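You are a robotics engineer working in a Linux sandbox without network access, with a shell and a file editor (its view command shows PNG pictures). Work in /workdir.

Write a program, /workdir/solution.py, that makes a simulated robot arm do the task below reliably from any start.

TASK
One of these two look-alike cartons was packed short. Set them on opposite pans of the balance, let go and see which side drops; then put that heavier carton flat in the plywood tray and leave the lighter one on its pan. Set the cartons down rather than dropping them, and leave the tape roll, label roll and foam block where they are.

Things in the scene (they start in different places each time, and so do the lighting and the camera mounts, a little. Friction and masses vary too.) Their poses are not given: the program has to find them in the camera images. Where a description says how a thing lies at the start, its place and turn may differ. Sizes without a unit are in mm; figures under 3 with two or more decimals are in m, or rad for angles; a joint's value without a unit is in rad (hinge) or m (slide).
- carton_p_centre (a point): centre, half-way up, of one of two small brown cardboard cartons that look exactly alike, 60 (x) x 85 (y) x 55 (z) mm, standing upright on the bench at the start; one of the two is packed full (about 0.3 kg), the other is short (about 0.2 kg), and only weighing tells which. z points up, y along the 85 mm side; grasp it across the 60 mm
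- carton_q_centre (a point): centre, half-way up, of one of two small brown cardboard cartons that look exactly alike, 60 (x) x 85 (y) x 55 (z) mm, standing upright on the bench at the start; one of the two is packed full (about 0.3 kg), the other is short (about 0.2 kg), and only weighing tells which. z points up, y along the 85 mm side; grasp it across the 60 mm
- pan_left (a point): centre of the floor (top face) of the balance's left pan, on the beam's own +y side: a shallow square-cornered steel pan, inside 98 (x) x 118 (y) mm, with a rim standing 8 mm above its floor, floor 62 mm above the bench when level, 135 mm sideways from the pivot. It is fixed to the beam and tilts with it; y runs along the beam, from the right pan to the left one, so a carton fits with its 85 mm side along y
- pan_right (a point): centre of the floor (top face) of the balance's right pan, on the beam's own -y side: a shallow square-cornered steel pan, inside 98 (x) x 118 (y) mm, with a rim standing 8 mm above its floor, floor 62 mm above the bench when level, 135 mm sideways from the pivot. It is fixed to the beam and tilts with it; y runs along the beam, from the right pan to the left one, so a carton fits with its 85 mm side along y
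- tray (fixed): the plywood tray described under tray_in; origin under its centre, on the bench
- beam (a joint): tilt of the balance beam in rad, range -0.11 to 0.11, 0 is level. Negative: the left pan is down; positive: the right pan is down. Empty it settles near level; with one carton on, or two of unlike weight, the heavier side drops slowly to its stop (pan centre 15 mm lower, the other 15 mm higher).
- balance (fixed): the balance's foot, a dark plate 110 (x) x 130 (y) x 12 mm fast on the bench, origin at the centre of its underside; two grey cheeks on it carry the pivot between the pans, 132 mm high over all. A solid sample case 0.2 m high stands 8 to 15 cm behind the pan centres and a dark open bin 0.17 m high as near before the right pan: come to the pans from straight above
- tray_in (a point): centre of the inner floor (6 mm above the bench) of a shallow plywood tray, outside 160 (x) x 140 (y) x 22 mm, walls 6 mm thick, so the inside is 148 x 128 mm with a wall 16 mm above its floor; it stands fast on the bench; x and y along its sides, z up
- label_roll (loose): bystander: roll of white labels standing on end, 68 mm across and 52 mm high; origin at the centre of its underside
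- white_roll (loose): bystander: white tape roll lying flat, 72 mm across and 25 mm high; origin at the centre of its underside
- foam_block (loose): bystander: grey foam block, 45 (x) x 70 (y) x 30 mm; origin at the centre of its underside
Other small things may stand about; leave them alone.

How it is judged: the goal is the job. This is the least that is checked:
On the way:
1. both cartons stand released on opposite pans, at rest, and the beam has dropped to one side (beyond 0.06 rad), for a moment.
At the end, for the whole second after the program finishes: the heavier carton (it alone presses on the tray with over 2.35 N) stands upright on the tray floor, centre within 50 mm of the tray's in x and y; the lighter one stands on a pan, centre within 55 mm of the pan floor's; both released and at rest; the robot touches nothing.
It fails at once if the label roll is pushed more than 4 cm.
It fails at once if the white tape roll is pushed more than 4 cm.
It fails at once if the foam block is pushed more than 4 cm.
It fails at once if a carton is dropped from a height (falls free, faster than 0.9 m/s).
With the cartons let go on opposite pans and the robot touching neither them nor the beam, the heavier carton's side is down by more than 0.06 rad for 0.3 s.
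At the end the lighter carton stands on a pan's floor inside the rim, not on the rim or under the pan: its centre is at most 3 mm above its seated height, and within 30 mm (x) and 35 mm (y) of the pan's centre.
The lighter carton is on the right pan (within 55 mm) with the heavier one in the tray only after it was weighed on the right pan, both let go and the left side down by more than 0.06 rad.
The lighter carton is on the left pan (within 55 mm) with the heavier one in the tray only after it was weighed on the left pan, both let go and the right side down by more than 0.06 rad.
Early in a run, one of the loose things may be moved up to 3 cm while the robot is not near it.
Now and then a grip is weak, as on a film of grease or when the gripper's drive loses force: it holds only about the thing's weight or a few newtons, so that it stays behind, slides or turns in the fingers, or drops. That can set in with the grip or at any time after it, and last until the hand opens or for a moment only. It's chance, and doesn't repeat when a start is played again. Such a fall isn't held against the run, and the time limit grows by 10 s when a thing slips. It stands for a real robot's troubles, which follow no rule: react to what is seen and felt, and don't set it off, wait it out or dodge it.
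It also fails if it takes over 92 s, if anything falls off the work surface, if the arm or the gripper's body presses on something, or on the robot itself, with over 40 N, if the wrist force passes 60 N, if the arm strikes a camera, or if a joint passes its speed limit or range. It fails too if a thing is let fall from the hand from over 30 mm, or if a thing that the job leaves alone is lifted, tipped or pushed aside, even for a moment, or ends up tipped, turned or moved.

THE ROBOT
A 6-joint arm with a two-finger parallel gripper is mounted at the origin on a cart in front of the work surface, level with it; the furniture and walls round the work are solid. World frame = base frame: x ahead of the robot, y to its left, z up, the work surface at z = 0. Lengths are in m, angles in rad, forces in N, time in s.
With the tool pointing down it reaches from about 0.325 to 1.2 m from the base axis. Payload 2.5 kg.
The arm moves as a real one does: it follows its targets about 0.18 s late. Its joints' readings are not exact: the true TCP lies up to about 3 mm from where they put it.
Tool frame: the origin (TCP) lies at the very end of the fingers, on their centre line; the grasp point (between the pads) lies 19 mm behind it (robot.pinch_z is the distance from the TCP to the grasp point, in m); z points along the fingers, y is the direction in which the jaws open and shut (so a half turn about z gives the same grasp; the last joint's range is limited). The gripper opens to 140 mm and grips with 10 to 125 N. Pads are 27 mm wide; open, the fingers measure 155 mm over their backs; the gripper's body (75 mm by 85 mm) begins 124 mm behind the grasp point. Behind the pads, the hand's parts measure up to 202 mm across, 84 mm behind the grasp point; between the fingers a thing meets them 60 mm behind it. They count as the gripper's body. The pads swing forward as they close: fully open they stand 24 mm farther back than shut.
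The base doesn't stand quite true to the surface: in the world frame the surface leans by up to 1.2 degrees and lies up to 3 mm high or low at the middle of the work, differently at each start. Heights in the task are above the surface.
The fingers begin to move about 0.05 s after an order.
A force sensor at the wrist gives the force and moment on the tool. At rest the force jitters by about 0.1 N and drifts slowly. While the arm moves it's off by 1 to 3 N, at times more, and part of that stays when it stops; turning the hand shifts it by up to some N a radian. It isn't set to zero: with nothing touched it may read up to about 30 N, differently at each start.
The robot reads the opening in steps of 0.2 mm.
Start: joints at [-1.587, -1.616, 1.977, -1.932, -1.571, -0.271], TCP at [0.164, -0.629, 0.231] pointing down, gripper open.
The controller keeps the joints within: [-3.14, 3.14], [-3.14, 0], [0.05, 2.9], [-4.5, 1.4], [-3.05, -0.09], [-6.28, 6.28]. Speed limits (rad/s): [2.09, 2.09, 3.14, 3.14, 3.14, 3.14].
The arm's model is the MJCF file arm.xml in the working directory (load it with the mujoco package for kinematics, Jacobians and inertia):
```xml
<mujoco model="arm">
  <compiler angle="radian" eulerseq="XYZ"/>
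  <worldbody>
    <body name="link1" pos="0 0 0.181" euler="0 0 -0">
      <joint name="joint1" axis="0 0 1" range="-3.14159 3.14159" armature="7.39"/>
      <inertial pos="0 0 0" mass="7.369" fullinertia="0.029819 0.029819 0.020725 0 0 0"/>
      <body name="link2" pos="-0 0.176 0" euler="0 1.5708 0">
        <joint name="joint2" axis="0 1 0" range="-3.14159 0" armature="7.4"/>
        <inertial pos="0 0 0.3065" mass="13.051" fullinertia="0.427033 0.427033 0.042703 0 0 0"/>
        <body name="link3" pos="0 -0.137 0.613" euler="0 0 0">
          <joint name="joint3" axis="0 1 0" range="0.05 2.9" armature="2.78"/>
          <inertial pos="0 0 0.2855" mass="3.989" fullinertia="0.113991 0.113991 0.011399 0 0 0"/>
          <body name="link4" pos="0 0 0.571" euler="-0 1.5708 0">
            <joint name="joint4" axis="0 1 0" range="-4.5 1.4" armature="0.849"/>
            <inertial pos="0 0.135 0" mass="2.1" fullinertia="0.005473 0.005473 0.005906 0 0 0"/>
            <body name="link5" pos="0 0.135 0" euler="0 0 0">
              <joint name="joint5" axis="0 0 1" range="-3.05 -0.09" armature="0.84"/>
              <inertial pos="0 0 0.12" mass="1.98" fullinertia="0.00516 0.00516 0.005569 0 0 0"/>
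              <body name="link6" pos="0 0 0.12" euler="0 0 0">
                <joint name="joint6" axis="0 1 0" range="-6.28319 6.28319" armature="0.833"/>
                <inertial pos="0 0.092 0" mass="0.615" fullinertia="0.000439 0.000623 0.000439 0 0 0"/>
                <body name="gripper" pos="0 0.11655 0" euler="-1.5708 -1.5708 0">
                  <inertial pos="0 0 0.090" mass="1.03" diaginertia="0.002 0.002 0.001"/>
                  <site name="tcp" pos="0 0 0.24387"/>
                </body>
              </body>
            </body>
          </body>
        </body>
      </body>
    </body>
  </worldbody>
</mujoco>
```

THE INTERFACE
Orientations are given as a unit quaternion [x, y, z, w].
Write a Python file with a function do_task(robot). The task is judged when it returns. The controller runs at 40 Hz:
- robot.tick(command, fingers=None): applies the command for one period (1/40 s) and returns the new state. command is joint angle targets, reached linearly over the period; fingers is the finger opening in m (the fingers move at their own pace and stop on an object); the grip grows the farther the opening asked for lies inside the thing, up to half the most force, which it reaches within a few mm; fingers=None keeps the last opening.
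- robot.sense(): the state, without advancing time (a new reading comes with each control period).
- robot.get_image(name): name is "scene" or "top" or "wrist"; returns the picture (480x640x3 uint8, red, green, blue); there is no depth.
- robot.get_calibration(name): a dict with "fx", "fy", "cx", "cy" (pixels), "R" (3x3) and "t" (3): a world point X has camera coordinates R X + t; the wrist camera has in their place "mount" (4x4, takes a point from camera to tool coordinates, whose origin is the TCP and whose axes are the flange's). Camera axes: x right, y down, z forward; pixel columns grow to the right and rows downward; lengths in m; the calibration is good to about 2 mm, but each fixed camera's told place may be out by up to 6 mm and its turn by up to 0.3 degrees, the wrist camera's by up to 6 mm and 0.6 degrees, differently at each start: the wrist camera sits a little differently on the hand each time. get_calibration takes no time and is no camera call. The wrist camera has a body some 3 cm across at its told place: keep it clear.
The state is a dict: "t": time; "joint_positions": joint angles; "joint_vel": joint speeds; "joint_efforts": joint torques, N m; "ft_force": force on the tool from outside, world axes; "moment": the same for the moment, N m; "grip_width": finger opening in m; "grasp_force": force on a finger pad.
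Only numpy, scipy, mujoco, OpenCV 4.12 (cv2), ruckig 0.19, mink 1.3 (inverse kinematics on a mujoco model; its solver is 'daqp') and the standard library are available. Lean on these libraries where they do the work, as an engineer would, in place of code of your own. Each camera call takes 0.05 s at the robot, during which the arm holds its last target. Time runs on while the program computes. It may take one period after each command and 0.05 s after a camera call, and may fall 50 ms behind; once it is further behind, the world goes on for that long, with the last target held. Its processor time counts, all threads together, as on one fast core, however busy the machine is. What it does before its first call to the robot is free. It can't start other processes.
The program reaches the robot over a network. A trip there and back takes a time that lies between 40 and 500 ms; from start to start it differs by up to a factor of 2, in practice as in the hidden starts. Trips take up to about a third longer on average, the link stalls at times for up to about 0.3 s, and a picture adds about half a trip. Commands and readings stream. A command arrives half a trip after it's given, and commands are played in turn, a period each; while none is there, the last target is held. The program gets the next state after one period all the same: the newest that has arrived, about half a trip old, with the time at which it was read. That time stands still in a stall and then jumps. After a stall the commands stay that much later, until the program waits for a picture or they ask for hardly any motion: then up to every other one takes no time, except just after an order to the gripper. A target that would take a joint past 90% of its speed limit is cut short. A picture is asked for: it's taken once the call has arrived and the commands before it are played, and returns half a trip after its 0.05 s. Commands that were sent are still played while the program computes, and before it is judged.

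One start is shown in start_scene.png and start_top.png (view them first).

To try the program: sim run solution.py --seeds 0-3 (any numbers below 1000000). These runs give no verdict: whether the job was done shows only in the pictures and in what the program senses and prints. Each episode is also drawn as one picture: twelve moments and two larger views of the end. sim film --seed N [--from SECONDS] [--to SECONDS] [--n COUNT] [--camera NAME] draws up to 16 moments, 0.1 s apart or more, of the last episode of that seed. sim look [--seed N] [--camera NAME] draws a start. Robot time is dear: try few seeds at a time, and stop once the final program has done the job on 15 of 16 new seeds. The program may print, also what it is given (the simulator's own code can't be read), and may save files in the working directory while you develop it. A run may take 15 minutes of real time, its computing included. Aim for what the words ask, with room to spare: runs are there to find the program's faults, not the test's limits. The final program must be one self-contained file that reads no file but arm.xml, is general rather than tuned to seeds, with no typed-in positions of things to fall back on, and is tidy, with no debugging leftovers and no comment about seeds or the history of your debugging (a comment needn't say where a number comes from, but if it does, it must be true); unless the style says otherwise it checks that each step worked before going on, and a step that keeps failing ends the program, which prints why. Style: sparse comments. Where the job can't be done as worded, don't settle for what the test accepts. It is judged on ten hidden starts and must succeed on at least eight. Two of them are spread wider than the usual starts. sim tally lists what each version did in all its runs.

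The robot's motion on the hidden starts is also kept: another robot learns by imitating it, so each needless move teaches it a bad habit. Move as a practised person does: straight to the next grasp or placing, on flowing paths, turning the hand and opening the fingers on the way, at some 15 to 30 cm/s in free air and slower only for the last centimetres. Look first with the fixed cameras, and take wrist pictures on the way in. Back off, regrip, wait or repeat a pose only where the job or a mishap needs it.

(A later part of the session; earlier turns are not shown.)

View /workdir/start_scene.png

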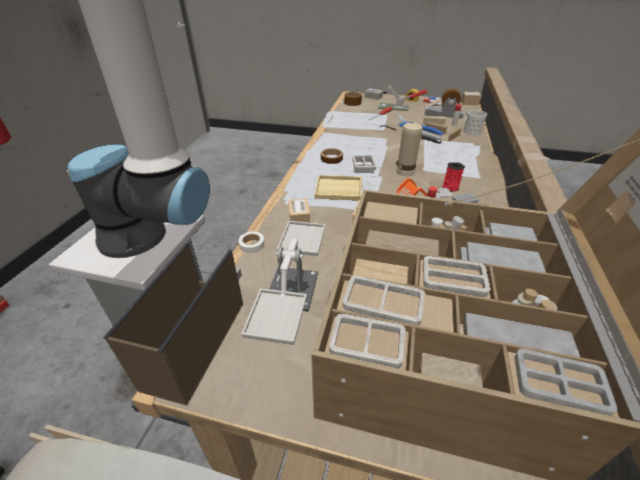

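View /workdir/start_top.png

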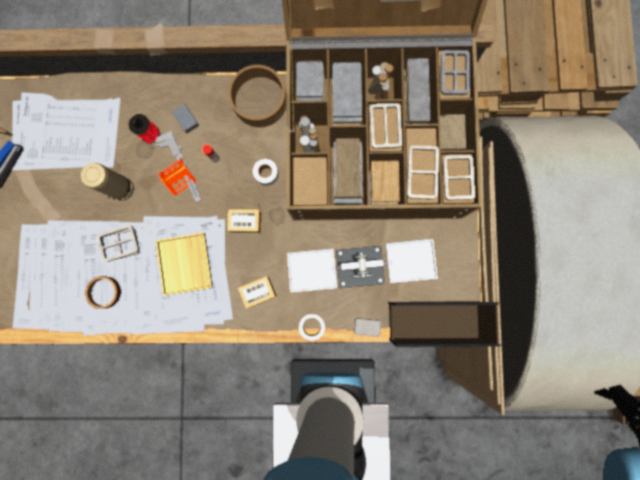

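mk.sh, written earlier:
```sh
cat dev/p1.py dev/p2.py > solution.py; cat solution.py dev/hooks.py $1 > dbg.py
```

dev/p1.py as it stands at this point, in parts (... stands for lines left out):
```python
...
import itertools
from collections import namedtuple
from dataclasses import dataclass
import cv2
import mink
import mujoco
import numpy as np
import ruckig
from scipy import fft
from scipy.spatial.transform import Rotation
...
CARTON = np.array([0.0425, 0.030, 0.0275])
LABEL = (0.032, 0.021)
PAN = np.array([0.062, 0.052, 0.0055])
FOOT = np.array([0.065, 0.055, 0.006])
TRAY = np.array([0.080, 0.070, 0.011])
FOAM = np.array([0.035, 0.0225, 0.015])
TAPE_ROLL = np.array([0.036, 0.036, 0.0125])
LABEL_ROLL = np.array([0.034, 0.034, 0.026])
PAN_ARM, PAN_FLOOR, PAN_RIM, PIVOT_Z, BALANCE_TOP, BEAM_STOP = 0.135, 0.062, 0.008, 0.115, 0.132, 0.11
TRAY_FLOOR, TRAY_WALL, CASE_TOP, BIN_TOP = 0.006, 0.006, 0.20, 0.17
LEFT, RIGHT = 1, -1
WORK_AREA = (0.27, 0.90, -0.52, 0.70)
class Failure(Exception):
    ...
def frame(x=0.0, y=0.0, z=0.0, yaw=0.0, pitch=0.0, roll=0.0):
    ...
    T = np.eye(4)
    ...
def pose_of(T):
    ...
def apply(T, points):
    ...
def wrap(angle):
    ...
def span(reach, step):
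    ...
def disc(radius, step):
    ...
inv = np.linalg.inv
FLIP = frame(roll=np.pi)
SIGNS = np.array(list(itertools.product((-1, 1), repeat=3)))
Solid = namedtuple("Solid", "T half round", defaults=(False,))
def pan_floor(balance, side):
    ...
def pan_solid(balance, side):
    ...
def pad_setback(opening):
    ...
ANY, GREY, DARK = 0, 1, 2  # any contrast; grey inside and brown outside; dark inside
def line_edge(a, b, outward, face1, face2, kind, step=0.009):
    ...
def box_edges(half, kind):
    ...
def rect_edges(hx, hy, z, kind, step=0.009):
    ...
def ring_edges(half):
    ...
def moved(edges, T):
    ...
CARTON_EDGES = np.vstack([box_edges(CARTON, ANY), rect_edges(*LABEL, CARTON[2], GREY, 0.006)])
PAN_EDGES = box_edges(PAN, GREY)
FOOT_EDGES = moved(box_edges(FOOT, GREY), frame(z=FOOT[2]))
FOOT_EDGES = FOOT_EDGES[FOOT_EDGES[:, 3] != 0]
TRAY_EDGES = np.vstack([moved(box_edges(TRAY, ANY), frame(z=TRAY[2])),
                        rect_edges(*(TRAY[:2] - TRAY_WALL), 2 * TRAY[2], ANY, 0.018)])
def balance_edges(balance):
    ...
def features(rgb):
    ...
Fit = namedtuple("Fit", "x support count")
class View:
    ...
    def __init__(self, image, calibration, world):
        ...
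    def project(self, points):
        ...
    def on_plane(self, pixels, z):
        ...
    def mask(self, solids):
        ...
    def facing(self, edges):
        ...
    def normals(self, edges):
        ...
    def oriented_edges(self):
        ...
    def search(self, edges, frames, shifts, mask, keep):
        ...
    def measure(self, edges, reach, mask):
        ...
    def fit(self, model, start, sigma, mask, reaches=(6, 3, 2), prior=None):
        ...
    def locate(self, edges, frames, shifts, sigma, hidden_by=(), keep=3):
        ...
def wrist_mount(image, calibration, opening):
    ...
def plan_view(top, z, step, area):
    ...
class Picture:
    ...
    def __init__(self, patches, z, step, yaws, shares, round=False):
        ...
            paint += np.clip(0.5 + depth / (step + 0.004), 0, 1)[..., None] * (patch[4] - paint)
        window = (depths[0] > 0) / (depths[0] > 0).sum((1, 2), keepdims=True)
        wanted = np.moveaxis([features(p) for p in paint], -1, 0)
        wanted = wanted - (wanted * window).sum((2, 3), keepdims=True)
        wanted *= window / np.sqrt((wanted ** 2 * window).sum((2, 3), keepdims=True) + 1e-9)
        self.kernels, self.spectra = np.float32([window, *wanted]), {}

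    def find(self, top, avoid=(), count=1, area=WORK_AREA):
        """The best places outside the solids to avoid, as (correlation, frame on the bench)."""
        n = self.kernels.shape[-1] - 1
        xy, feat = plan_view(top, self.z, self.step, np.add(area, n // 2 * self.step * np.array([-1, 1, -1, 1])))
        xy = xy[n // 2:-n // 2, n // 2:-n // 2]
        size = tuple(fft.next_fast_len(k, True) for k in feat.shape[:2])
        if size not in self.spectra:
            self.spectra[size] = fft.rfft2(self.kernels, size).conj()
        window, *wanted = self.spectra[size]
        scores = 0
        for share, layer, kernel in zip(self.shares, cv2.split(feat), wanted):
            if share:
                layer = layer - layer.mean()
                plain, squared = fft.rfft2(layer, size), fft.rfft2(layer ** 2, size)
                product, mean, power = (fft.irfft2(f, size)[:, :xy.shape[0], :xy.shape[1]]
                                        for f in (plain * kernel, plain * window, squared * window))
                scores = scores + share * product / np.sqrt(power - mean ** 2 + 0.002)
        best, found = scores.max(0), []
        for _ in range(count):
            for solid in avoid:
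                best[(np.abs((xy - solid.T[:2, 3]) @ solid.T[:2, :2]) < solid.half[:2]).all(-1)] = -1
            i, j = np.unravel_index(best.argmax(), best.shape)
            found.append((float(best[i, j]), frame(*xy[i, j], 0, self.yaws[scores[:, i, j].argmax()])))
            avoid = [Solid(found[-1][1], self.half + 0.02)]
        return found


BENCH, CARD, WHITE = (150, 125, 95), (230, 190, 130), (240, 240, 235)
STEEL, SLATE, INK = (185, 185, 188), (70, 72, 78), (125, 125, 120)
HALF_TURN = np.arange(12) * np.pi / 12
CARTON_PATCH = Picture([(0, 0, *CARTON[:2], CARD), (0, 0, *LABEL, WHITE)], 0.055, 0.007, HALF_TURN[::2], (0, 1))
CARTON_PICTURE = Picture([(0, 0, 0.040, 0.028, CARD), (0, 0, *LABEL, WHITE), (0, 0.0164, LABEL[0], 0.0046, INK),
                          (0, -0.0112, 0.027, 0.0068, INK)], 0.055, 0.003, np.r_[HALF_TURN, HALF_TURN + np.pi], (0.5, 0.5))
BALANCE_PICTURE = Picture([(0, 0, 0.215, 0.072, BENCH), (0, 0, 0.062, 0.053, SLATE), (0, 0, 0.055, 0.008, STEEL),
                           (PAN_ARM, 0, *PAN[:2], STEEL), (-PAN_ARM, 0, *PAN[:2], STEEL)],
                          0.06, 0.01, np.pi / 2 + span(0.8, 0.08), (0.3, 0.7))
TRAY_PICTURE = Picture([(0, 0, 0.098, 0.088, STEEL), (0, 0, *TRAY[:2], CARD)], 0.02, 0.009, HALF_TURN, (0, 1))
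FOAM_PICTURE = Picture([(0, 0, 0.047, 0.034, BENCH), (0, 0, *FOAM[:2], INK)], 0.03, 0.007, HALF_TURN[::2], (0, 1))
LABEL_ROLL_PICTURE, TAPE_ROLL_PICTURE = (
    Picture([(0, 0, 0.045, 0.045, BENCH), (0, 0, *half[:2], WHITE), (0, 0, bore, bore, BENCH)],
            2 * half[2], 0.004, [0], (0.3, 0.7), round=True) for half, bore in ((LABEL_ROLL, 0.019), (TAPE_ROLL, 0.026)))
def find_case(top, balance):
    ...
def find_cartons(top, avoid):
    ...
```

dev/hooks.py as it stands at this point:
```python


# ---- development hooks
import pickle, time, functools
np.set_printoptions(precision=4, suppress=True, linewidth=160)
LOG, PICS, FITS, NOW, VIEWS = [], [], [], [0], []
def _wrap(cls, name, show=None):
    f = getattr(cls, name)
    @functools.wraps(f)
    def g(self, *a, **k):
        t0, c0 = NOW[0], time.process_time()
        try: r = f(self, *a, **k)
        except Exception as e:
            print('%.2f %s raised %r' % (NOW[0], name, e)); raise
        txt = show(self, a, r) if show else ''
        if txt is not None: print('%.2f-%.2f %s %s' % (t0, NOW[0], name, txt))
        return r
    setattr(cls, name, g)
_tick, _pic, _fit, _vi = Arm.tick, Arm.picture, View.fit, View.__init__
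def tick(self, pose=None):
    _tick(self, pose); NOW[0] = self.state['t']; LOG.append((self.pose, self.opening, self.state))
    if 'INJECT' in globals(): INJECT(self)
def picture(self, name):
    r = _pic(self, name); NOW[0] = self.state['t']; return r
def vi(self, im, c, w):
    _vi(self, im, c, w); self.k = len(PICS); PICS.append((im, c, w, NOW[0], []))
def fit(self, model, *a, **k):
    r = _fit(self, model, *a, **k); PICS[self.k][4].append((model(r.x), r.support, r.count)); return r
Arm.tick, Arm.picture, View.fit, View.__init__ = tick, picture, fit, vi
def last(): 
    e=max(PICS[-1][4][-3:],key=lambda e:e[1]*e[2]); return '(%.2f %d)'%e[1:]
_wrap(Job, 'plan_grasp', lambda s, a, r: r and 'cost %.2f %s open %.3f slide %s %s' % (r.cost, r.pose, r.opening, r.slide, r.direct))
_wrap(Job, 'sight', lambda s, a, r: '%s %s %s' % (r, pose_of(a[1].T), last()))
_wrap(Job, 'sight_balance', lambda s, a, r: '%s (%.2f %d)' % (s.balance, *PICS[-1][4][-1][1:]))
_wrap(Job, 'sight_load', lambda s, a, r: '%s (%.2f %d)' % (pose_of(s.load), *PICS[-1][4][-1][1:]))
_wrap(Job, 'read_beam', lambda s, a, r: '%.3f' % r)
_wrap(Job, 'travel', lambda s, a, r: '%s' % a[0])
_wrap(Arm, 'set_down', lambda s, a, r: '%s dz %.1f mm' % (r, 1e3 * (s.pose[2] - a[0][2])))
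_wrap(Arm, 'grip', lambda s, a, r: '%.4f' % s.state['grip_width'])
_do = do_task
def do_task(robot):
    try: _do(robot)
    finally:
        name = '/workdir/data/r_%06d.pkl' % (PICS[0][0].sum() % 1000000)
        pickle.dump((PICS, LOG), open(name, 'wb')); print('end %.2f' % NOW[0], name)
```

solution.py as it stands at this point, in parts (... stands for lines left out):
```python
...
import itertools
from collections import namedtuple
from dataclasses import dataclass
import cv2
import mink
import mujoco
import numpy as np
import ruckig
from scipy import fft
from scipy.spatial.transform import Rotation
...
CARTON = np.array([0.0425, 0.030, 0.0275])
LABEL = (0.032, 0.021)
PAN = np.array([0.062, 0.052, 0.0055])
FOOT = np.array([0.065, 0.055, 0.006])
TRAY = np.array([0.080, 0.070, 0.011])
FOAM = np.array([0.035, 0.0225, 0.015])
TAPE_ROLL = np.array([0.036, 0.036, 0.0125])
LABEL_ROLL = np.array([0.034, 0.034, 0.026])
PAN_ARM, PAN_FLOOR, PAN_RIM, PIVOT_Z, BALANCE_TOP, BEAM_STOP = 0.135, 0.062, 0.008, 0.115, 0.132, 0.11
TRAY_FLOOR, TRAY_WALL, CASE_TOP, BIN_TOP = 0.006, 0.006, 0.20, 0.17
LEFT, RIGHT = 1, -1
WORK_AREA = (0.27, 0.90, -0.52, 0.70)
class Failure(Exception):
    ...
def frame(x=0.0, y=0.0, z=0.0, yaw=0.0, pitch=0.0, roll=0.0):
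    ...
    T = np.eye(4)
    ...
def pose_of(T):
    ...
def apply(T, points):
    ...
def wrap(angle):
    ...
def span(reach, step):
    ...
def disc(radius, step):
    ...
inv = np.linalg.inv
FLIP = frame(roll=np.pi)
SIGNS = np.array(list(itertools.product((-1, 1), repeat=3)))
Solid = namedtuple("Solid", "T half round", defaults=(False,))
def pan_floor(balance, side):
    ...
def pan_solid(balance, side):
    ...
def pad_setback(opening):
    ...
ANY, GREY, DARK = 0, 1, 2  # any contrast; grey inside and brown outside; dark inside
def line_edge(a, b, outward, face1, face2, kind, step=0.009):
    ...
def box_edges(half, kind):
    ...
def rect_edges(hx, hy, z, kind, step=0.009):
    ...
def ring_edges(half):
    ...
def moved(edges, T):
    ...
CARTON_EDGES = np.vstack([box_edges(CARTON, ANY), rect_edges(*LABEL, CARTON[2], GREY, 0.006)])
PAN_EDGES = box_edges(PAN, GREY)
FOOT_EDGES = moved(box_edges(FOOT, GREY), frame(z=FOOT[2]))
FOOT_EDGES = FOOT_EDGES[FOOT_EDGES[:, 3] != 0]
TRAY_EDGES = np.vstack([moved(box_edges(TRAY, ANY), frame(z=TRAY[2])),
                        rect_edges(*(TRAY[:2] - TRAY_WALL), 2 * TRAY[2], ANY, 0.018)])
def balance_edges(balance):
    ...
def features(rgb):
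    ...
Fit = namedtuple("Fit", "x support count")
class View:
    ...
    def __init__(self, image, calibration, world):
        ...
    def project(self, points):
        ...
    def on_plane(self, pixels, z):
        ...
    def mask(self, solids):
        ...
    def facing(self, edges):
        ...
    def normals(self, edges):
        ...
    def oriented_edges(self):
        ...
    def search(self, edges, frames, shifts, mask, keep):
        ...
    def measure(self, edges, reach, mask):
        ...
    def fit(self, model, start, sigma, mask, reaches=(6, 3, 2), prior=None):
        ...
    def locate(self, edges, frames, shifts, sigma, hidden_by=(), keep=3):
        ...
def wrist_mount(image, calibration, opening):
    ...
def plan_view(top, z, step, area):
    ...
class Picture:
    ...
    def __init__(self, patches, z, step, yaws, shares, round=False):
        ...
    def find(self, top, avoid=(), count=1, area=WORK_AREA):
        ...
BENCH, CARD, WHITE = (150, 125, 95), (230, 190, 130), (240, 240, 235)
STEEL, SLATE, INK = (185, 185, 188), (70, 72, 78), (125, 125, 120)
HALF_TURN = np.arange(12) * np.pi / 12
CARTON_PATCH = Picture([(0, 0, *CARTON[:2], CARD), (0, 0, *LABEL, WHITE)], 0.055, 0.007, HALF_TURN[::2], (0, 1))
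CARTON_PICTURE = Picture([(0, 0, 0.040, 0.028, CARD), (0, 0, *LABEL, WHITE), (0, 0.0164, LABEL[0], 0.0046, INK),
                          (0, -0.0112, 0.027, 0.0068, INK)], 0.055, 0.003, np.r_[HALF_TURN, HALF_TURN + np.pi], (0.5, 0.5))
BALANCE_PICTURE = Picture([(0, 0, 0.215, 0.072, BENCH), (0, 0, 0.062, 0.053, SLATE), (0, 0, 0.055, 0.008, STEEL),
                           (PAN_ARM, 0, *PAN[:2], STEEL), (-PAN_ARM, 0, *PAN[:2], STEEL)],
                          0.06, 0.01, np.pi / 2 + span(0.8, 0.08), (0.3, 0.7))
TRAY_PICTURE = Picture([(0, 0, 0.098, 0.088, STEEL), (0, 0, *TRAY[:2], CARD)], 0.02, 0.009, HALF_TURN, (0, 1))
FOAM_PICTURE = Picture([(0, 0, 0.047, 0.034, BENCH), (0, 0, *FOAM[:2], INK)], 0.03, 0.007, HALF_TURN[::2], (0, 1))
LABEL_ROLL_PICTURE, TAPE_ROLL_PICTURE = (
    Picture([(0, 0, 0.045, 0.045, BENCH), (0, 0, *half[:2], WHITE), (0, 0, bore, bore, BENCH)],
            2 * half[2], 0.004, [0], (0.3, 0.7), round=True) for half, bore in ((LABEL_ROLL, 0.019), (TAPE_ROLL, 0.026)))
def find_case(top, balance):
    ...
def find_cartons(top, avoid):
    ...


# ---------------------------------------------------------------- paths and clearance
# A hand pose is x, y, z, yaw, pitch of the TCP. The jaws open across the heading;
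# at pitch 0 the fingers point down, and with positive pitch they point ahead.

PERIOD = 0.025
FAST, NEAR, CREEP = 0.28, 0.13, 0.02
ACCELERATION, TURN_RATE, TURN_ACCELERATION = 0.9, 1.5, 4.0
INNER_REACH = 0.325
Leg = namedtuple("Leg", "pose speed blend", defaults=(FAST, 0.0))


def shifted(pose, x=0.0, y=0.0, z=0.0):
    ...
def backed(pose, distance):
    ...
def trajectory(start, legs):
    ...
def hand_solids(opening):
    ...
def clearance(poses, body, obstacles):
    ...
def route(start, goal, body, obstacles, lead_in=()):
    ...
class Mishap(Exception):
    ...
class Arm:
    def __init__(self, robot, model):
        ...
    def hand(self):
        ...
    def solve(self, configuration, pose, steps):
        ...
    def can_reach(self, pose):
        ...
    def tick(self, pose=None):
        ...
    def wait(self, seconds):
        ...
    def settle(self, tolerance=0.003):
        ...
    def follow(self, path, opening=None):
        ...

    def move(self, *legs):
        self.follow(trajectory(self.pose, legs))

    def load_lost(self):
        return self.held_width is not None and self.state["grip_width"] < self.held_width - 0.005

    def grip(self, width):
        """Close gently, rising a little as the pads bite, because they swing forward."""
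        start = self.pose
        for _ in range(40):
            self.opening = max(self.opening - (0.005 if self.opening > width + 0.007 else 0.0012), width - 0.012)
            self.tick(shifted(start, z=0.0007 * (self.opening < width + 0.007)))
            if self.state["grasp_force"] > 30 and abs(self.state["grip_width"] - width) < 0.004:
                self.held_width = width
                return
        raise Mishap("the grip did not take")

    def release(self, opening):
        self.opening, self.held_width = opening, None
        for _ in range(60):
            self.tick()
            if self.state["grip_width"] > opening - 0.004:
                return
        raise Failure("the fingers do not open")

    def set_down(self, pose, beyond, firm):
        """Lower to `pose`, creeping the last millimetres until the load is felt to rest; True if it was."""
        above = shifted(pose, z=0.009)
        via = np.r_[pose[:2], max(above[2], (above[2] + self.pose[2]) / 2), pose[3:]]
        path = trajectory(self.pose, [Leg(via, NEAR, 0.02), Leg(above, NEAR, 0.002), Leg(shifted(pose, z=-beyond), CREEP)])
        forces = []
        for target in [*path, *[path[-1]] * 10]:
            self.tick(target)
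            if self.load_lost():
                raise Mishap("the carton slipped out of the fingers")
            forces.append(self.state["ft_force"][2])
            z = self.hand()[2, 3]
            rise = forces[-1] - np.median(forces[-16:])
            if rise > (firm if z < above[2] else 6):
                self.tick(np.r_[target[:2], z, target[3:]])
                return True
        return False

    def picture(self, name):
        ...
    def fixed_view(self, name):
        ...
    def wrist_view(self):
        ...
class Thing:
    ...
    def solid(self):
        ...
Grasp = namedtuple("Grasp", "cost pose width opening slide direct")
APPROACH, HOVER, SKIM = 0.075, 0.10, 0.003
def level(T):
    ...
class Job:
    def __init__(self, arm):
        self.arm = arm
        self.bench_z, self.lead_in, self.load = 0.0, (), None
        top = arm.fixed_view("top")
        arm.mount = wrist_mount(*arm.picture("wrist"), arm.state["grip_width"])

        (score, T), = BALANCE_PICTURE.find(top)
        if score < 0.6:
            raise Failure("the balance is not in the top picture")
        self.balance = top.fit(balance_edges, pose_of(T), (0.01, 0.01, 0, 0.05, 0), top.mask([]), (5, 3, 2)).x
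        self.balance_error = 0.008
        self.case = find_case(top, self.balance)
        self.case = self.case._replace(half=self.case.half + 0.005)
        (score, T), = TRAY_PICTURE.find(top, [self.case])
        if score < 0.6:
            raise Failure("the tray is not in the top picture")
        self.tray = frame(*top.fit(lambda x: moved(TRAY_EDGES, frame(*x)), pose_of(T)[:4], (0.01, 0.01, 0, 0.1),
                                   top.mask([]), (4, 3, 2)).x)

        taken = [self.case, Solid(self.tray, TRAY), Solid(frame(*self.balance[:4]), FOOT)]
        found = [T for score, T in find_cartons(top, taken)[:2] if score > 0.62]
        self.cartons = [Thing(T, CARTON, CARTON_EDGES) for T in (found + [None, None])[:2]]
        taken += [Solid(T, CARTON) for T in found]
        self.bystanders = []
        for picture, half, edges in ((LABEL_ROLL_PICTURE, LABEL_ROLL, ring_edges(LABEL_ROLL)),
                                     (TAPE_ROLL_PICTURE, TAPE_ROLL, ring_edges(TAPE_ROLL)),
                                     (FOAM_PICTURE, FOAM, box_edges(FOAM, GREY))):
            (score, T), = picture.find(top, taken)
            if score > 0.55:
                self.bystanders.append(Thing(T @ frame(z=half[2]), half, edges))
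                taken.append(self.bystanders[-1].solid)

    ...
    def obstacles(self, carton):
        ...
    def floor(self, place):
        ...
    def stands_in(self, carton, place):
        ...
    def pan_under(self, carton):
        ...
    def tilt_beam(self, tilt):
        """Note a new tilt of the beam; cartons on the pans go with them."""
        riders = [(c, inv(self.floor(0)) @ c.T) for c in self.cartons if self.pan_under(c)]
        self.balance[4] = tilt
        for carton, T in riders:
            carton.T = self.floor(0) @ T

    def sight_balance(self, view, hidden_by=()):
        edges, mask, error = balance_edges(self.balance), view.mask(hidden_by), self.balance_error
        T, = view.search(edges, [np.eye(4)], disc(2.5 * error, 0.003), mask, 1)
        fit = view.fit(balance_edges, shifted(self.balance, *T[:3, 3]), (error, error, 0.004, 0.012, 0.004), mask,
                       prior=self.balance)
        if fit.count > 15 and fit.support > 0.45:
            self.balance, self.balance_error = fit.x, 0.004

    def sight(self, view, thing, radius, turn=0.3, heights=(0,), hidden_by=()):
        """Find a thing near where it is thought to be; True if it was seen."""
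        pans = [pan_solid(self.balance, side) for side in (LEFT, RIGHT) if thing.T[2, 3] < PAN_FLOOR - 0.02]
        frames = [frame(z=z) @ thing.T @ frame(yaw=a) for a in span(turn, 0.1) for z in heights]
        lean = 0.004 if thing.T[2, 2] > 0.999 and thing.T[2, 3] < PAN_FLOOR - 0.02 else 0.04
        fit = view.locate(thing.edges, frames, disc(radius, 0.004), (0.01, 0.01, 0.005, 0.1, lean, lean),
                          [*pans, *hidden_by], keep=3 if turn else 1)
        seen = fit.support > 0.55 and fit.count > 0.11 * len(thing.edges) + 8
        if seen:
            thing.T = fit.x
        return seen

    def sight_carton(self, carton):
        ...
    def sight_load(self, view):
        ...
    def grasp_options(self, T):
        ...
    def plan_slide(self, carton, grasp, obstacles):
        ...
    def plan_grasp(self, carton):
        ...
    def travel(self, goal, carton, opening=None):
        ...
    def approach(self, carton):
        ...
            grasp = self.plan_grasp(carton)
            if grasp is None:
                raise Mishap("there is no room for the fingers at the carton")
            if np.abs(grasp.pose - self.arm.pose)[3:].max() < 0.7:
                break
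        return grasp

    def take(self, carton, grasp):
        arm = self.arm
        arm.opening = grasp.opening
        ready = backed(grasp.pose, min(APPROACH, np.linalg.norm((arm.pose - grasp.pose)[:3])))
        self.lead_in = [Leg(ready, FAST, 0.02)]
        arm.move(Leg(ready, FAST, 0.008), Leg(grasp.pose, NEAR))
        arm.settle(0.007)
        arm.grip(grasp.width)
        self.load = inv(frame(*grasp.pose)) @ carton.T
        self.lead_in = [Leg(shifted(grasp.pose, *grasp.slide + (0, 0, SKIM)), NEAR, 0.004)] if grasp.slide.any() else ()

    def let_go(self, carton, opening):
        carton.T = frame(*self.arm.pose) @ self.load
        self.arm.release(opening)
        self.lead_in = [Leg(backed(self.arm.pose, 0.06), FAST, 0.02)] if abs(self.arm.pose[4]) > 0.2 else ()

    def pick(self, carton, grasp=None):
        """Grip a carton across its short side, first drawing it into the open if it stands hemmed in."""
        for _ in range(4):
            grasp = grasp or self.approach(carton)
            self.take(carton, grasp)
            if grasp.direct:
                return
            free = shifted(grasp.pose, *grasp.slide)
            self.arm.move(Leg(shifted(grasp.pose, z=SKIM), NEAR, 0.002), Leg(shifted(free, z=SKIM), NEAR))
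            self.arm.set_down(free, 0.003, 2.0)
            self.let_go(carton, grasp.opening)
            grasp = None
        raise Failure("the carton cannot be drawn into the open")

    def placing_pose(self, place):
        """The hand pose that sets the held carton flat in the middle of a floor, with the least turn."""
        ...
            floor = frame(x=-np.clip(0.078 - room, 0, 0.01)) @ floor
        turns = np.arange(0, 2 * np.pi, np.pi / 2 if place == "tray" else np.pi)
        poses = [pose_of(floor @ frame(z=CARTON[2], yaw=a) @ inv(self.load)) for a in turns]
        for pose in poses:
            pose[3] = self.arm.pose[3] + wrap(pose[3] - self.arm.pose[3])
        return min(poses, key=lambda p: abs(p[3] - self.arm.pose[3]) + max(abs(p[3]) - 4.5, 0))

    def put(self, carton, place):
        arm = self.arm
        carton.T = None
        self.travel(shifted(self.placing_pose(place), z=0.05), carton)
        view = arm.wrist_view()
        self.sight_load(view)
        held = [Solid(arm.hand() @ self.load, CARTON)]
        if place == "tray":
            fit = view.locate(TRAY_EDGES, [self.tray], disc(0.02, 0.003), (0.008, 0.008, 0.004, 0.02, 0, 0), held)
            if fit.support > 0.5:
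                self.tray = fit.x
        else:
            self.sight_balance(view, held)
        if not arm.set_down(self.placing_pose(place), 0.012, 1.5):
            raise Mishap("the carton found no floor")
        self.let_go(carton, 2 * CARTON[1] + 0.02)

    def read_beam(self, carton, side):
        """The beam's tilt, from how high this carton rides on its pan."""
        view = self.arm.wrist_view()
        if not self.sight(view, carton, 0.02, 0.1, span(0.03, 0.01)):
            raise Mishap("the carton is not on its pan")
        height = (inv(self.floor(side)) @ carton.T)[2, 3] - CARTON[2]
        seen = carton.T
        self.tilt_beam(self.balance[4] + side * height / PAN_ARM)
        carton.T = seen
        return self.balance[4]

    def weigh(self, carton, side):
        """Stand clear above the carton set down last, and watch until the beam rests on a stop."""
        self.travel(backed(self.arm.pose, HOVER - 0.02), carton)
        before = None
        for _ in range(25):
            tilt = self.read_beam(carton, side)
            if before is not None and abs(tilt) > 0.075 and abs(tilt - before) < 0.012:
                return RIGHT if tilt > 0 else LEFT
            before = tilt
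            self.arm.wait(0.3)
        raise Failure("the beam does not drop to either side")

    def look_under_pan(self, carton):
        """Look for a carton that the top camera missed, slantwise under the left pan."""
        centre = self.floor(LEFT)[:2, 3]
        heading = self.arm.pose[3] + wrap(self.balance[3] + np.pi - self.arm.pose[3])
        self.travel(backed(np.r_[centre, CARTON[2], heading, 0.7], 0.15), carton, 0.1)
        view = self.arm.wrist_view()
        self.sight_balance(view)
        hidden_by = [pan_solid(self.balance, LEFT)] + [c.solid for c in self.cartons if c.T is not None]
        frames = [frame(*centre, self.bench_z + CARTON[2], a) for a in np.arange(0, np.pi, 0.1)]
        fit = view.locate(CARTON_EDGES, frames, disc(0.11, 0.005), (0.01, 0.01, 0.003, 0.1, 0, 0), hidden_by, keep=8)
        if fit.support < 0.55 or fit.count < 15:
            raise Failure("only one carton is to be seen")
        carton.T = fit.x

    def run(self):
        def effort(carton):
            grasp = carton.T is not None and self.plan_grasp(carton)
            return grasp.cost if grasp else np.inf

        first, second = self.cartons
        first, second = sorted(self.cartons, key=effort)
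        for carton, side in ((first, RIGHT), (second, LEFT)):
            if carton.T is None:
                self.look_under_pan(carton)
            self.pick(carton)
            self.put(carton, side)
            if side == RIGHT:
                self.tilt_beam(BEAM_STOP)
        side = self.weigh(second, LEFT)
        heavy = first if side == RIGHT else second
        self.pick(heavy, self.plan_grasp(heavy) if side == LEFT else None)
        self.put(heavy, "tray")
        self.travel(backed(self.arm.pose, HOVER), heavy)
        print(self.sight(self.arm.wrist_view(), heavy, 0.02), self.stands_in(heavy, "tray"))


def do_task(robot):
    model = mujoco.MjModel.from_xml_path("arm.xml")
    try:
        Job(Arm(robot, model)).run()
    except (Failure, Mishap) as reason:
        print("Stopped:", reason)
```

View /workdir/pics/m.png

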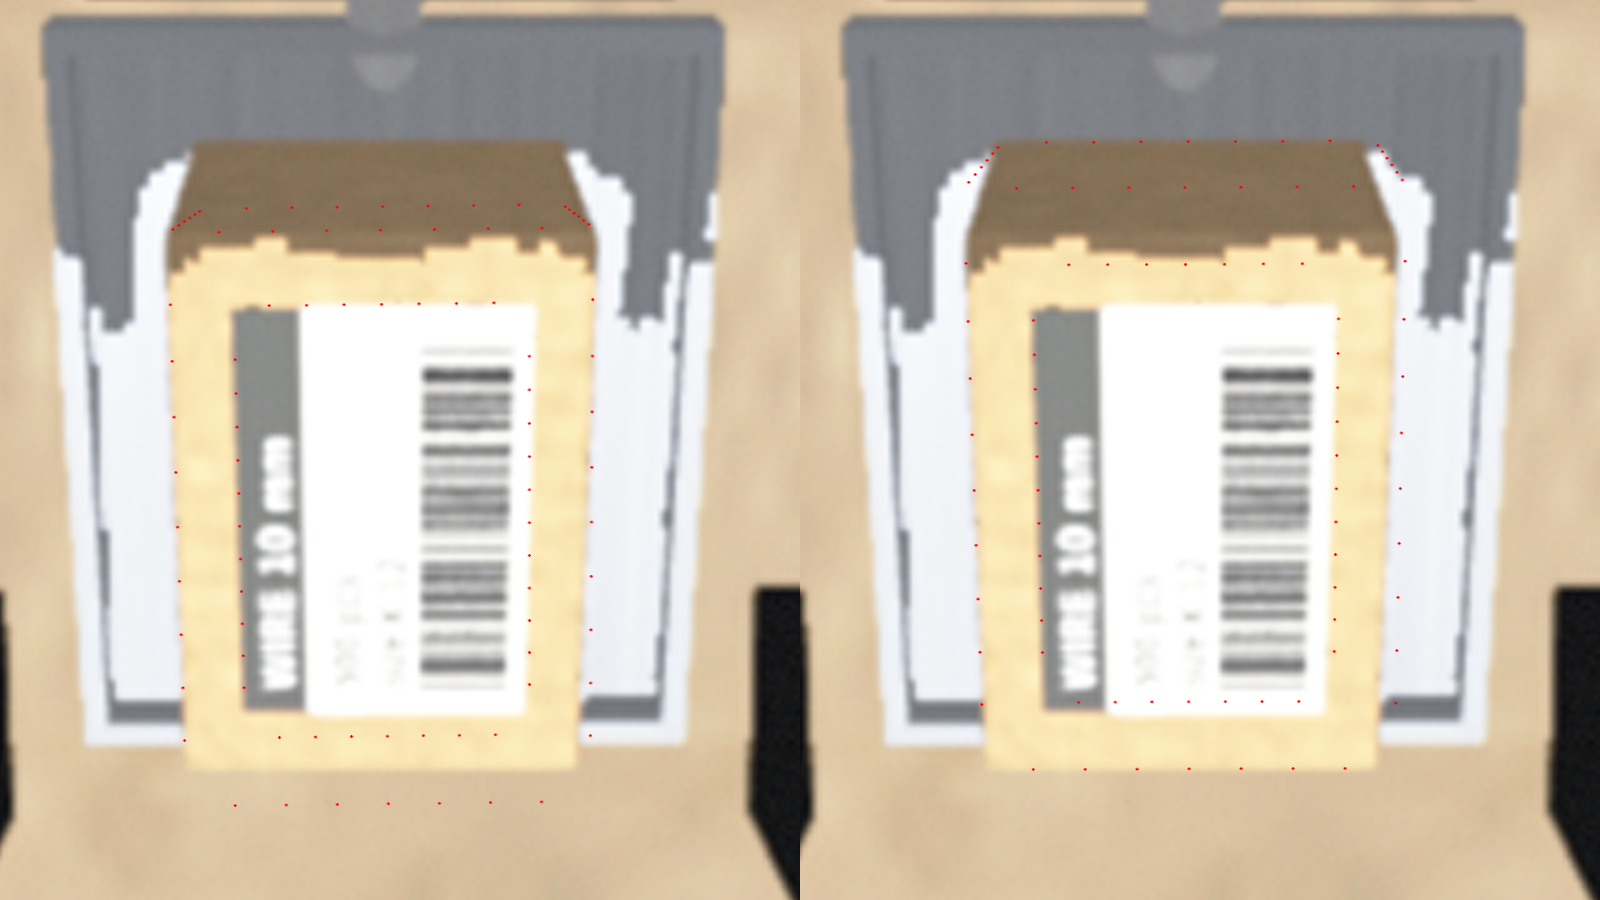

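```bash
cd /workdir; python - <<'E'
s=open('dev/p1.py').read()
s=s.replace('''    def find(self, top, avoid=(), count=1, area=WORK_AREA):''','''    def find(self, top, avoid=(), count=1, area=WORK_AREA, raised=0.0):''').replace("plan_view(top, self.z, self.step, np.add","plan_view(top, self.z + raised, self.step, np.add")
open('dev/p1.py','w').write(s)
s=open('dev/p2.py').read()
# arm
i=s.index('    def grip(self, width)'); j=s.index('    def release(')
s=s[:i]+'''    def grip(self, width):
        """Close gently, rising a little as the pads bite because they swing forward; True if the grip is firm."""
        start = self.pose
        for _ in range(36):
            self.opening = max(self.opening - (0.005 if self.opening > width + 0.007 else 0.0012), width - 0.012)
            self.tick(shifted(start, z=0.0007 * (self.opening < width + 0.007)))
            if self.state["grasp_force"] > 30 and abs(self.state["grip_width"] - width + 0.001) < 0.003:
                self.held_width = width
                return True
        return False

'''+s[j:]
i=s.index('    def set_down('); j=s.index('    def picture(')
s=s[:i]+'''    def set_down(self, pose, beyond, soft=0.0):
        """Lower to `pose`, easing through `soft` metres of give and creeping until the load is felt to rest."""
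        near = shifted(pose, z=0.007)
        legs = [Leg(shifted(pose, z=max((self.pose[2] - pose[2]) / 2, soft + 0.012)), NEAR, 0.02),
                Leg(shifted(near, z=soft), NEAR, 0.005), Leg(near, EASE, 0.002), Leg(shifted(pose, z=-beyond), CREEP)]
        path, forces = trajectory(self.pose, legs), []
        for target in [*path, *[path[-1]] * 10]:
            self.tick(target)
            if self.load_lost():
                raise Mishap("the carton slipped out of the fingers")
            forces.append(self.state["ft_force"][2])
            z = self.hand()[2, 3]
            if forces[-1] - np.median(forces[-16:]) > (1.2 if z < near[2] else 8):
                self.tick(np.r_[target[:2], z, target[3:]])
                if z > pose[2] + 0.02:
                    raise Mishap("the carton met something on the way down")
                return True
        return False

'''+s[j:]
s=s.replace("FAST, NEAR, CREEP = 0.28, 0.13, 0.02","FAST, NEAR, EASE, CREEP = 0.28, 0.14, 0.06, 0.02")
s=s.replace("self.bench_z, self.lead_in, self.load = 0.0, (), None","self.bench_z, self.lead_in, self.load = 0.0, (), None\n        self.current, self.heavy, self.light_side = None, None, None")
s=s.replace("seen = fit.support > 0.55 and","seen = fit.support > 0.62 and")
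s=s.replace("turn=0.3, heights=(0,), hidden_by=()","turn=0.3, hidden_by=()").replace("[frame(z=z) @ thing.T @ frame(yaw=a) for a in span(turn, 0.1) for z in heights]","[frame(*thing.T[:3, 3], a) @ frame(*-thing.T[:3, 3]) @ thing.T for a in span(turn, 0.1)]")
s=s.replace('''    def sight_balance(self''','''    def expect_beam(self):
        """With one pan loaded or none, the beam's tilt is known."""
        loaded = {self.pan_under(c) for c in self.cartons} - {None}
        if len(loaded) < 2:
            self.tilt_beam(-BEAM_STOP * sum(loaded))

    def sight_balance(self''')
i=s.index('    def take(self'); j=s.index('    def pick(')
s=s[:i]+'''    def take(self, carton, grasp):
        arm = self.arm
        arm.opening = grasp.opening
        ready = backed(grasp.pose, min(APPROACH, np.linalg.norm((arm.pose - grasp.pose)[:3])))
        arm.move(Leg(ready, FAST, 0.008), Leg(grasp.pose, NEAR))
        arm.settle(0.007)
        if not arm.grip(grasp.width):
            arm.release(grasp.opening)
            if not arm.grip(grasp.width):
                raise Mishap("the grip did not take")
        self.load = inv(frame(*grasp.pose)) @ carton.T
        if self.pan_under(carton):
            # The pan follows the carton up, so a slow start lets the other pan down gently.
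            self.lead_in = [Leg(shifted(grasp.pose, z=0.048), 0.09, 0.012)]
        elif grasp.direct and grasp.slide.any():
            self.lead_in = [Leg(shifted(grasp.pose, z=SKIM), NEAR, 0.002),
                            Leg(shifted(grasp.pose, *grasp.slide + (0, 0, SKIM)), NEAR, 0.004)]
        carton.T = None
        self.expect_beam()

    def let_go(self, carton, opening):
        carton.T = frame(*self.arm.pose) @ self.load
        self.arm.release(opening)
        if abs(self.arm.pose[4]) > 0.2:
            self.lead_in = [Leg(backed(self.arm.pose, 0.06), FAST, 0.02)]

'''+s[j:]
s=s.replace("self.arm.set_down(free, 0.003, 2.0)","self.arm.move(Leg(shifted(free, z=0.001), EASE))")
i=s.index('    def put(')
s=s[:i]+'''    def put(self, carton, place):
        """Set the held carton down. A pan that is not yet down is taken down with it, to its stop."""
        arm = self.arm
        self.travel(shifted(self.placing_pose(place), z=0.045), carton)
        view = arm.wrist_view()
        self.sight_load(view)
        held = [Solid(arm.hand() @ self.load, CARTON)]
        give = 0.0
        if place == "tray":
            fit = view.locate(TRAY_EDGES, [self.tray], disc(0.02, 0.003), (0.008, 0.008, 0.004, 0.02, 0, 0), held)
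            if fit.support > 0.5:
                self.tray = fit.x
        else:
            self.sight_balance(view, held)
            if not any(self.pan_under(c) for c in self.cartons):
                self.tilt_beam(-place * BEAM_STOP)
                give = 0.018
        arm.set_down(self.placing_pose(place), 0.009, give)
        self.let_go(carton, 2 * CARTON[1] + 0.02)

    def read_beam(self, carton, side):
        """The beam's tilt, from how high this carton rides on its pan."""
        view, seat = self.arm.wrist_view(), inv(self.floor(side)) @ carton.T
        seat[2, 3] = CARTON[2]
        mask, fits = view.mask([]), []

        def seated(x):
            return pan_floor(np.r_[self.balance[:4], x[0]], side) @ seat @ frame(x[1], x[2], 0, x[3], x[4])

        for tilt in span(BEAM_STOP, BEAM_STOP / 2):
            T = seated([tilt, 0, 0, 0, 0])
            found, = view.search(CARTON_EDGES, [T], disc(0.021, 0.003) @ T[:3, :3].T, mask, 1)
            fits.append(view.fit(lambda x: moved(CARTON_EDGES, seated(x)), [tilt, *(inv(T) @ found)[:2, 3], 0, 0],
                                 (0.04, 0.01, 0.01, 0.05, 0.03), mask, (4, 2)))
        fit = max(fits, key=lambda f: f.count * f.support)
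        if fit.support < 0.62:
            raise Mishap("the carton is not seated on its pan")
        T = seated(fit.x)
        self.tilt_beam(fit.x[0])
        carton.T = T
        return fit.x[0]

    def check_on_pan(self, carton):
        """Confirm with a fixed camera that a carton the hand has left is still on its pan."""
        x, y, z = carton.T[:3, 3]
        for name in ("scene", "top"):
            (score, _), = CARTON_PICTURE.find(self.arm.fixed_view(name), area=(x - 0.025, x + 0.025, y - 0.025, y + 0.025),
                                              raised=z - CARTON[2])
            if score > 0.55:
                return
        self.current = carton
        self.travel(self.pose_over(carton.T, carton.T[2, 3] + 0.09), carton)
        self.read_beam(carton, self.pan_under(carton))

    def weigh(self):
        """Stand clear above the carton set down last, and watch until the beam rests on a stop."""
        near, far = sorted(self.cartons, key=lambda c: np.linalg.norm(c.T[:2, 3] - self.arm.pose[:2]))
        self.current, side = near, self.pan_under(near)
        self.travel(self.pose_over(near.T, self.balance[2] + 0.175), near)
        before = self.read_beam(near, side)
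        self.check_on_pan(far)
        for _ in range(12):
            self.arm.wait(0.15)
            self.current = near = min(self.cartons, key=lambda c: np.linalg.norm(c.T[:2, 3] - self.arm.pose[:2]))
            tilt = self.read_beam(near, self.pan_under(near))
            if abs(tilt) > 0.07 and abs(tilt - before) < 0.015:
                down = RIGHT if tilt > 0 else LEFT
                self.heavy, = (c for c in self.cartons if self.pan_under(c) == down)
                self.light_side = -down
                return near
            before = tilt
        raise Mishap("the beam does not drop to either side")

    def pose_over(self, T, z):
        return np.r_[T[:2, 3], z, self.arm.pose[3], 0]

    # Finding a carton that is hidden or has fallen

    def find(self, carton, centre, radius, hidden=False):
        """Search a wrist picture for the carton on the bench, in the tray and on the pans."""
        view = self.arm.wrist_view()
        others = [c.solid for c in self.cartons if c.T is not None]
        tilts = {round(self.balance[4], 2), -BEAM_STOP, 0.0, BEAM_STOP}
        mask = view.mask(others)
        fits = [view.fit(balance_edges, np.r_[self.balance[:4], t], (0.004, 0.004, 0.002, 0.01, 0.01), mask) for t in tilts]
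        if hidden:
            self.sight_balance(view)
        else:
            fit = max(fits, key=lambda f: f.count * f.support)
            if fit.count > 20:
                self.tilt_beam(fit.x[4])
        pans = [pan_solid(self.balance, side) for side in (LEFT, RIGHT)]
        floors = [(frame(*centre, self.bench_z), radius, pans)]
        if not hidden:
            floors += [(T, 0.07, []) for T in map(self.floor, (LEFT, RIGHT, "tray"))
                       if np.linalg.norm(T[:2, 3] - centre) < radius + 0.05]
        lean, fits = (0, []) if hidden else (0.15, [])
        for floor, reach, above in floors:
            frames = [floor @ frame(z=CARTON[2], yaw=a) for a in np.arange(0, np.pi, 0.1)]
            fits.append(view.locate(CARTON_EDGES, frames, disc(reach, 0.005) @ floor[:3, :3].T,
                                    (0.01, 0.01, 0.003 + 0.05 * lean, 0.1, lean, lean), others + above, keep=6))
        fit = max(fits, key=lambda f: f.count * f.support ** 2)
        if fit.support > 0.6 and fit.count > (15 if hidden else 30):
            carton.T = fit.x
        return carton.T is not None

    def look_under_pan(self, carton):
        centre = self.floor(LEFT)[:2, 3]
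        heading = self.arm.pose[3] + wrap(self.balance[3] + np.pi - self.arm.pose[3])
        self.travel(backed(np.r_[centre, CARTON[2], heading, 0.7], 0.15), carton, 0.1)
        return self.find(carton, centre, 0.11, hidden=True)

    def look_from_above(self, carton, centre):
        for turn in (0, -np.pi * np.sign(self.arm.pose[3])):
            self.travel(np.r_[centre, 0.26, self.arm.pose[3] + turn, 0], carton, 0.1)
            if self.find(carton, centre, 0.22):
                return True
        return False

    def recover(self, carton):
        """After a mishap: unless the carton is still held, let go, rise and look for it."""
        arm, self.lead_in = self.arm, ()
        if arm.held_width and not arm.load_lost():
            return
        arm.release(max(arm.opening, arm.state["grip_width"] + 0.02, 0.08))
        if abs(arm.pose[4]) > 0.2:
            self.lead_in = [Leg(backed(arm.pose, 0.06), FAST, 0.02)]
        carton.T, centre = None, arm.pose[:2]
        self.travel(self.pose_over(frame(*arm.pose), max(arm.pose[2], 0.175)), carton)
        if not (self.find(carton, centre, 0.12) or self.look_from_above(carton, centre) or self.look_under_pan(carton)):
            raise Failure("the carton is nowhere to be seen")

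    # The order of work

    def transfer(self, carton, place, seen=False):
        self.current = carton
        if not self.arm.held_width:
            beside_pan = (self.floor(LEFT) @ frame(x=0.12))[:2, 3]
            if carton.T is None and not (self.look_under_pan(carton) or self.look_from_above(carton, beside_pan)):
                raise Failure("only one carton is to be seen")
            self.pick(carton, self.plan_grasp(carton) if seen else None)
        self.put(carton, place)

    def effort(self, carton):
        """Which carton to take first: one in the hand or astray on a pan, else the one easier to grip."""
        if carton is self.current or self.pan_under(carton):
            return -1
        grasp = carton.T is not None and self.plan_grasp(carton)
        return grasp.cost if grasp else np.inf

    def work(self):
        """Do what is still to be done; after a mishap this is entered again."""
        seen = None
        if self.heavy is None:
            waiting = [c for c in self.cartons if not (self.stands_in(c, LEFT) or self.stands_in(c, RIGHT))]
            for carton in sorted(waiting, key=self.effort):
                loaded = [self.pan_under(c) for c in self.cartons if c is not carton]
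                self.transfer(carton, LEFT if RIGHT in loaded else RIGHT)
            seen = self.weigh()
        light, = (c for c in self.cartons if c is not self.heavy)
        for _ in range(3):
            for carton, place in sorted(((self.heavy, "tray"), (light, self.light_side)), key=lambda p: p[0] is not self.current):
                if not self.stands_in(carton, place):
                    self.transfer(carton, place, seen is carton)
                    self.travel(self.pose_over(carton.T, carton.T[2, 3] + 0.07), carton)
                    if not self.sight(self.arm.wrist_view(), carton, 0.02):
                        raise Mishap("the carton did not stay where it was put")
            seen = None
            self.check_on_pan(light)
            if self.stands_in(self.heavy, "tray") and self.stands_in(light, self.light_side):
                return
        raise Failure("the cartons do not stand properly")

    def run(self):
        for _ in range(6):
            try:
                return self.work()
            except Mishap as reason:
                print("Mishap:", reason)
                self.recover(self.current)
        raise Failure("too many mishaps")


def do_task(robot):
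    model = mujoco.MjModel.from_xml_path("arm.xml")
    try:
        job = Job(Arm(robot, model))
        job.run()
        print("Done: the heavier carton is in the tray, the lighter on the", "left" if job.light_side == LEFT else "right", "pan")
    except (Failure, Mishap) as reason:
        print("Stopped:", reason)
'''
open('dev/p2.py','w').write(s)
h=open('dev/hooks.py').read()
h=h.replace("_do = do_task","""_wrap(Job, 'find', lambda s, a, r: '%s %s' % (r, a[0].T if r else ''))
_pf = Picture.find
def pf(self, *a, **k):
    r = _pf(self, *a, **k)
    if 'raised' in k: print('   fixed check %.2f' % r[0][0], r[0][1][:2, 3], np.reshape(k['area'], (2, 2)).mean(1))
    return r
Picture.find = pf
_do = do_task""").replace("'%.4f' % s.state['grip_width'])","'%s %.4f %.0f' % (r, s.state['grip_width'], s.state['grasp_force']))")
h=h.replace("lambda s, a, r: '%.3f' % r)","lambda s, a, r: '%.3f %s %s' % (r, pose_of(a[0].T), np.round([e[1] for e in PICS[-1][4]], 2)))")
h=h.replace("        name = '/workdir","        g = [(round(l[2]['t'], 2), round(l[2]['grasp_force'])) for a, l in zip(LOG, LOG[1:]) if a[2]['grasp_force'] > 40 > l[2]['grasp_force'] and l[1] < l[2]['grip_width']]\n        print('force dips', g)\n        name = '/workdir")
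open('dev/hooks.py','w').write(h)
E
sh dev/mk.sh; sim run dbg.py --seeds 0-1
```

```text
seed 0: stopped at 26.30 s: the force at the wrist passed 60 N (26.3 s, 0.14 s of it while the program computed)
  peaks (forces smoothed over 0.04 s; joint_speed as a share of its limit): {'wrist_N': 62.62, 'joint_speed': 0.48}
  printed:
    0.23-0.23 plan_grasp cost 0.10 [ 0.482   0.193   0.0188 -2.3562  0.    ] open 0.084 slide [0. 0. 0.] True
    0.23-0.23 plan_grasp cost 0.03 [ 0.594   0.158   0.0188 -1.5708  0.    ] open 0.084 slide [0. 0. 0.] True
    0.23-0.23 plan_grasp cost 0.03 [ 0.594   0.158   0.0188 -1.5708  0.    ] open 0.084 slide [0. 0. 0.] True
    0.23-4.49 travel [ 0.594   0.158   0.1188 -1.5708  0.    ]
    4.83-4.83 sight True [ 0.5905  0.157   0.0305 -1.6323 -0.0005] (0.88 76)
    4.83-4.83 sight True [ 0.4901  0.2052  0.0294 -2.2784 -0.0002] (0.93 40)
    4.83-4.83 plan_grasp cost 0.01 [ 0.5905  0.157   0.0218 -1.6323 -0.0005] open 0.084 slide [0. 0. 0.] True
    6.03-6.38 grip True 0.0585 48
    6.38-9.40 travel [ 0.5641 -0.2976  0.1258 -1.5077 -0.    ]
    9.70-9.70 sight_load [ 0.0004 -0.0004  0.0096  0.0006 -0.013 ] (0.90 71)
    9.70-9.70 sight_balance [ 0.5556 -0.1662  0.0008  1.6358 -0.0001] (0.90 36)
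    9.70-10.95 set_down True dz -0.7 mm
    11.15-11.15 plan_grasp cost 0.08 [ 0.4901  0.2052  0.0207 -2.2784 -0.0002] open 0.084 slide [0. 0. 0.] True
    11.15-13.90 travel [ 0.4901  0.2052  0.1207 -2.2784 -0.0002]
    14.23-14.23 sight True [ 0.4914  0.2047  0.0309 -2.2926 -0.0008] (0.89 77)
    14.23-14.23 plan_grasp cost 0.00 [ 0.4914  0.2047  0.0222 -2.2926 -0.0008] open 0.084 slide [0. 0. 0.] True
    15.43-15.78 grip True 0.0587 46
    15.78-17.48 travel [ 0.5467 -0.0285  0.1417 -1.5058 -0.11  ]
    17.88-17.88 sight_load [ 0.0008 -0.0004  0.0089 -0.0019 -0.0128] (0.85 66)
    17.88-17.88 sight_balance [ 0.5555 -0.1672  0.0038  1.6353  0.1103] (0.56 27)
    17.88-18.93 set_down True dz -1.4 mm
    19.13-19.96 travel [ 0.5466 -0.0305  0.1788 -1.5044  0.    ]
    19.96-20.24 read_beam -0.108 [ 0.5477 -0.0363  0.0789 -1.5065  0.0991] [0.87 0.84 0.77 0.46 0.44]
       fixed check 0.81 [ 0.5605 -0.2987] [ 0.5645 -0.3037]
    20.52-20.64 read_beam -0.115 [ 0.5478 -0.0359  0.078  -1.5069  0.0974] [0.87 0.83 0.56 0.46 0.36]
    20.64-20.64 plan_grasp cost 0.00 [ 0.5478 -0.0367  0.0693 -1.5069  0.0974] open 0.084 slide [0. 0. 0.] True
    21.92-22.27 grip True 0.0587 44
    22.27-25.22 travel [ 0.5188  0.4352  0.0698 -1.554  -0.    ]
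    25.57-25.57 sight_load [-0.     -0.0002  0.0074 -0.001   0.003 ] (0.88 69)
    force dips []
    end 26.25 /workdir/data/r_829530.pkl
seed 1: ran (28.67 s, 0.19 s of it while the program computed)
  peaks (forces smoothed over 0.04 s; joint_speed as a share of its limit): {'wrist_N': 47.26, 'joint_speed': 0.56}
  printed:
    0.23-0.23 plan_grasp cost 0.03 [ 0.373   0.248   0.0188 -1.5708  0.    ] open 0.084 slide [0. 0. 0.] True
    0.23-0.23 plan_grasp cost 0.10 [ 0.563   0.207   0.0188 -2.3562  0.    ] open 0.084 slide [0. 0. 0.] True
    0.23-0.23 plan_grasp cost 0.03 [ 0.373   0.248   0.0188 -1.5708  0.    ] open 0.084 slide [0. 0. 0.] True
    0.23-4.39 travel [ 0.373   0.248   0.1188 -1.5708  0.    ]
    4.70-4.70 sight True [ 0.3783  0.2406  0.0285 -1.5378 -0.0006] (0.91 79)
    4.70-4.70 plan_grasp cost 0.00 [ 0.3783  0.2406  0.0199 -1.5378 -0.0006] open 0.084 slide [0. 0. 0.] True
    5.92-6.28 grip True 0.0587 47
    6.28-9.66 travel [ 0.5165 -0.2288  0.1258 -1.6774  0.    ]
    9.96-9.96 sight_load [ 0.0004  0.0001  0.0094 -0.0009 -0.0088] (0.88 70)
    9.96-9.96 sight_balance [ 0.5366 -0.1048  0.0046  1.4664 -0.0008] (0.52 21)
    9.96-11.30 set_down True dz -3.4 mm
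    11.50-11.50 plan_grasp cost 0.07 [ 0.563   0.207   0.0188 -2.3562  0.    ] open 0.084 slide [0. 0. 0.] True
    11.50-13.90 travel [ 0.563   0.207   0.1188 -2.3562  0.    ]
    14.22-14.22 sight True [0.5586 0.1812 0.0268 0.7911 0.0004] (0.89 77)
    14.22-14.22 plan_grasp cost 0.00 [ 0.5586  0.1813  0.0181 -2.3505 -0.0004] open 0.084 slide [0. 0. 0.] True
    15.51-15.83 grip True 0.0587 41
    15.83-17.23 travel [ 0.551   0.0324  0.1455 -1.6752 -0.11  ]
    17.54-17.54 sight_load [ 0.002   0.0004  0.0059 -3.1414 -0.0001] (0.84 69)
    17.54-17.54 sight_balance [ 0.5383 -0.1046  0.0055  1.4671  0.1103] (0.72 43)
    17.54-18.73 set_down True dz -4.7 mm
    18.92-19.77 travel [ 0.5524  0.0316  0.1805 -1.6747  0.    ]
    19.77-19.98 read_beam -0.126 [ 0.5516  0.0257  0.0783  1.464  -0.1088] [0.84 0.8  0.44 0.46 0.49]
       fixed check 0.78 [ 0.5272 -0.2431] [ 0.5222 -0.2421]
    20.26-20.38 read_beam -0.133 [ 0.5517  0.0262  0.0772  1.4645 -0.1036] [0.85 0.81 0.43 0.48 0.38]
    20.38-20.38 plan_grasp cost 0.00 [ 0.5516  0.0253  0.0685 -1.6771  0.1036] open 0.084 slide [0. 0. 0.] True
    21.68-22.03 grip True 0.0585 45
    22.03-24.77 travel [ 0.5085  0.4363  0.0698 -1.6253 -0.    ]
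    25.08-25.08 sight_load [ 0.      0.0004  0.0066 -3.1396 -0.0032] (0.89 70)
    25.08-25.98 set_down True dz 2.4 mm
    26.16-26.90 travel [ 0.5156  0.4383  0.1052 -1.6234  0.    ]
    27.23-27.23 sight True [0.5169 0.4389 0.0358 1.5218 0.0006] (0.88 76)
       fixed check 0.82 [ 0.5249 -0.2394] [ 0.5229 -0.2354]
    Done: the heavier carton is in the tray, the lighter on the right pan
    force dips [(16.91, 39)]
    end 27.34 /workdir/data/r_923575.pkl
seed 0 drawn, picture: /workdir/pics/film_8_0.png
seed 1 drawn, picture: /workdir/pics/film_8_1.png
2 run
```

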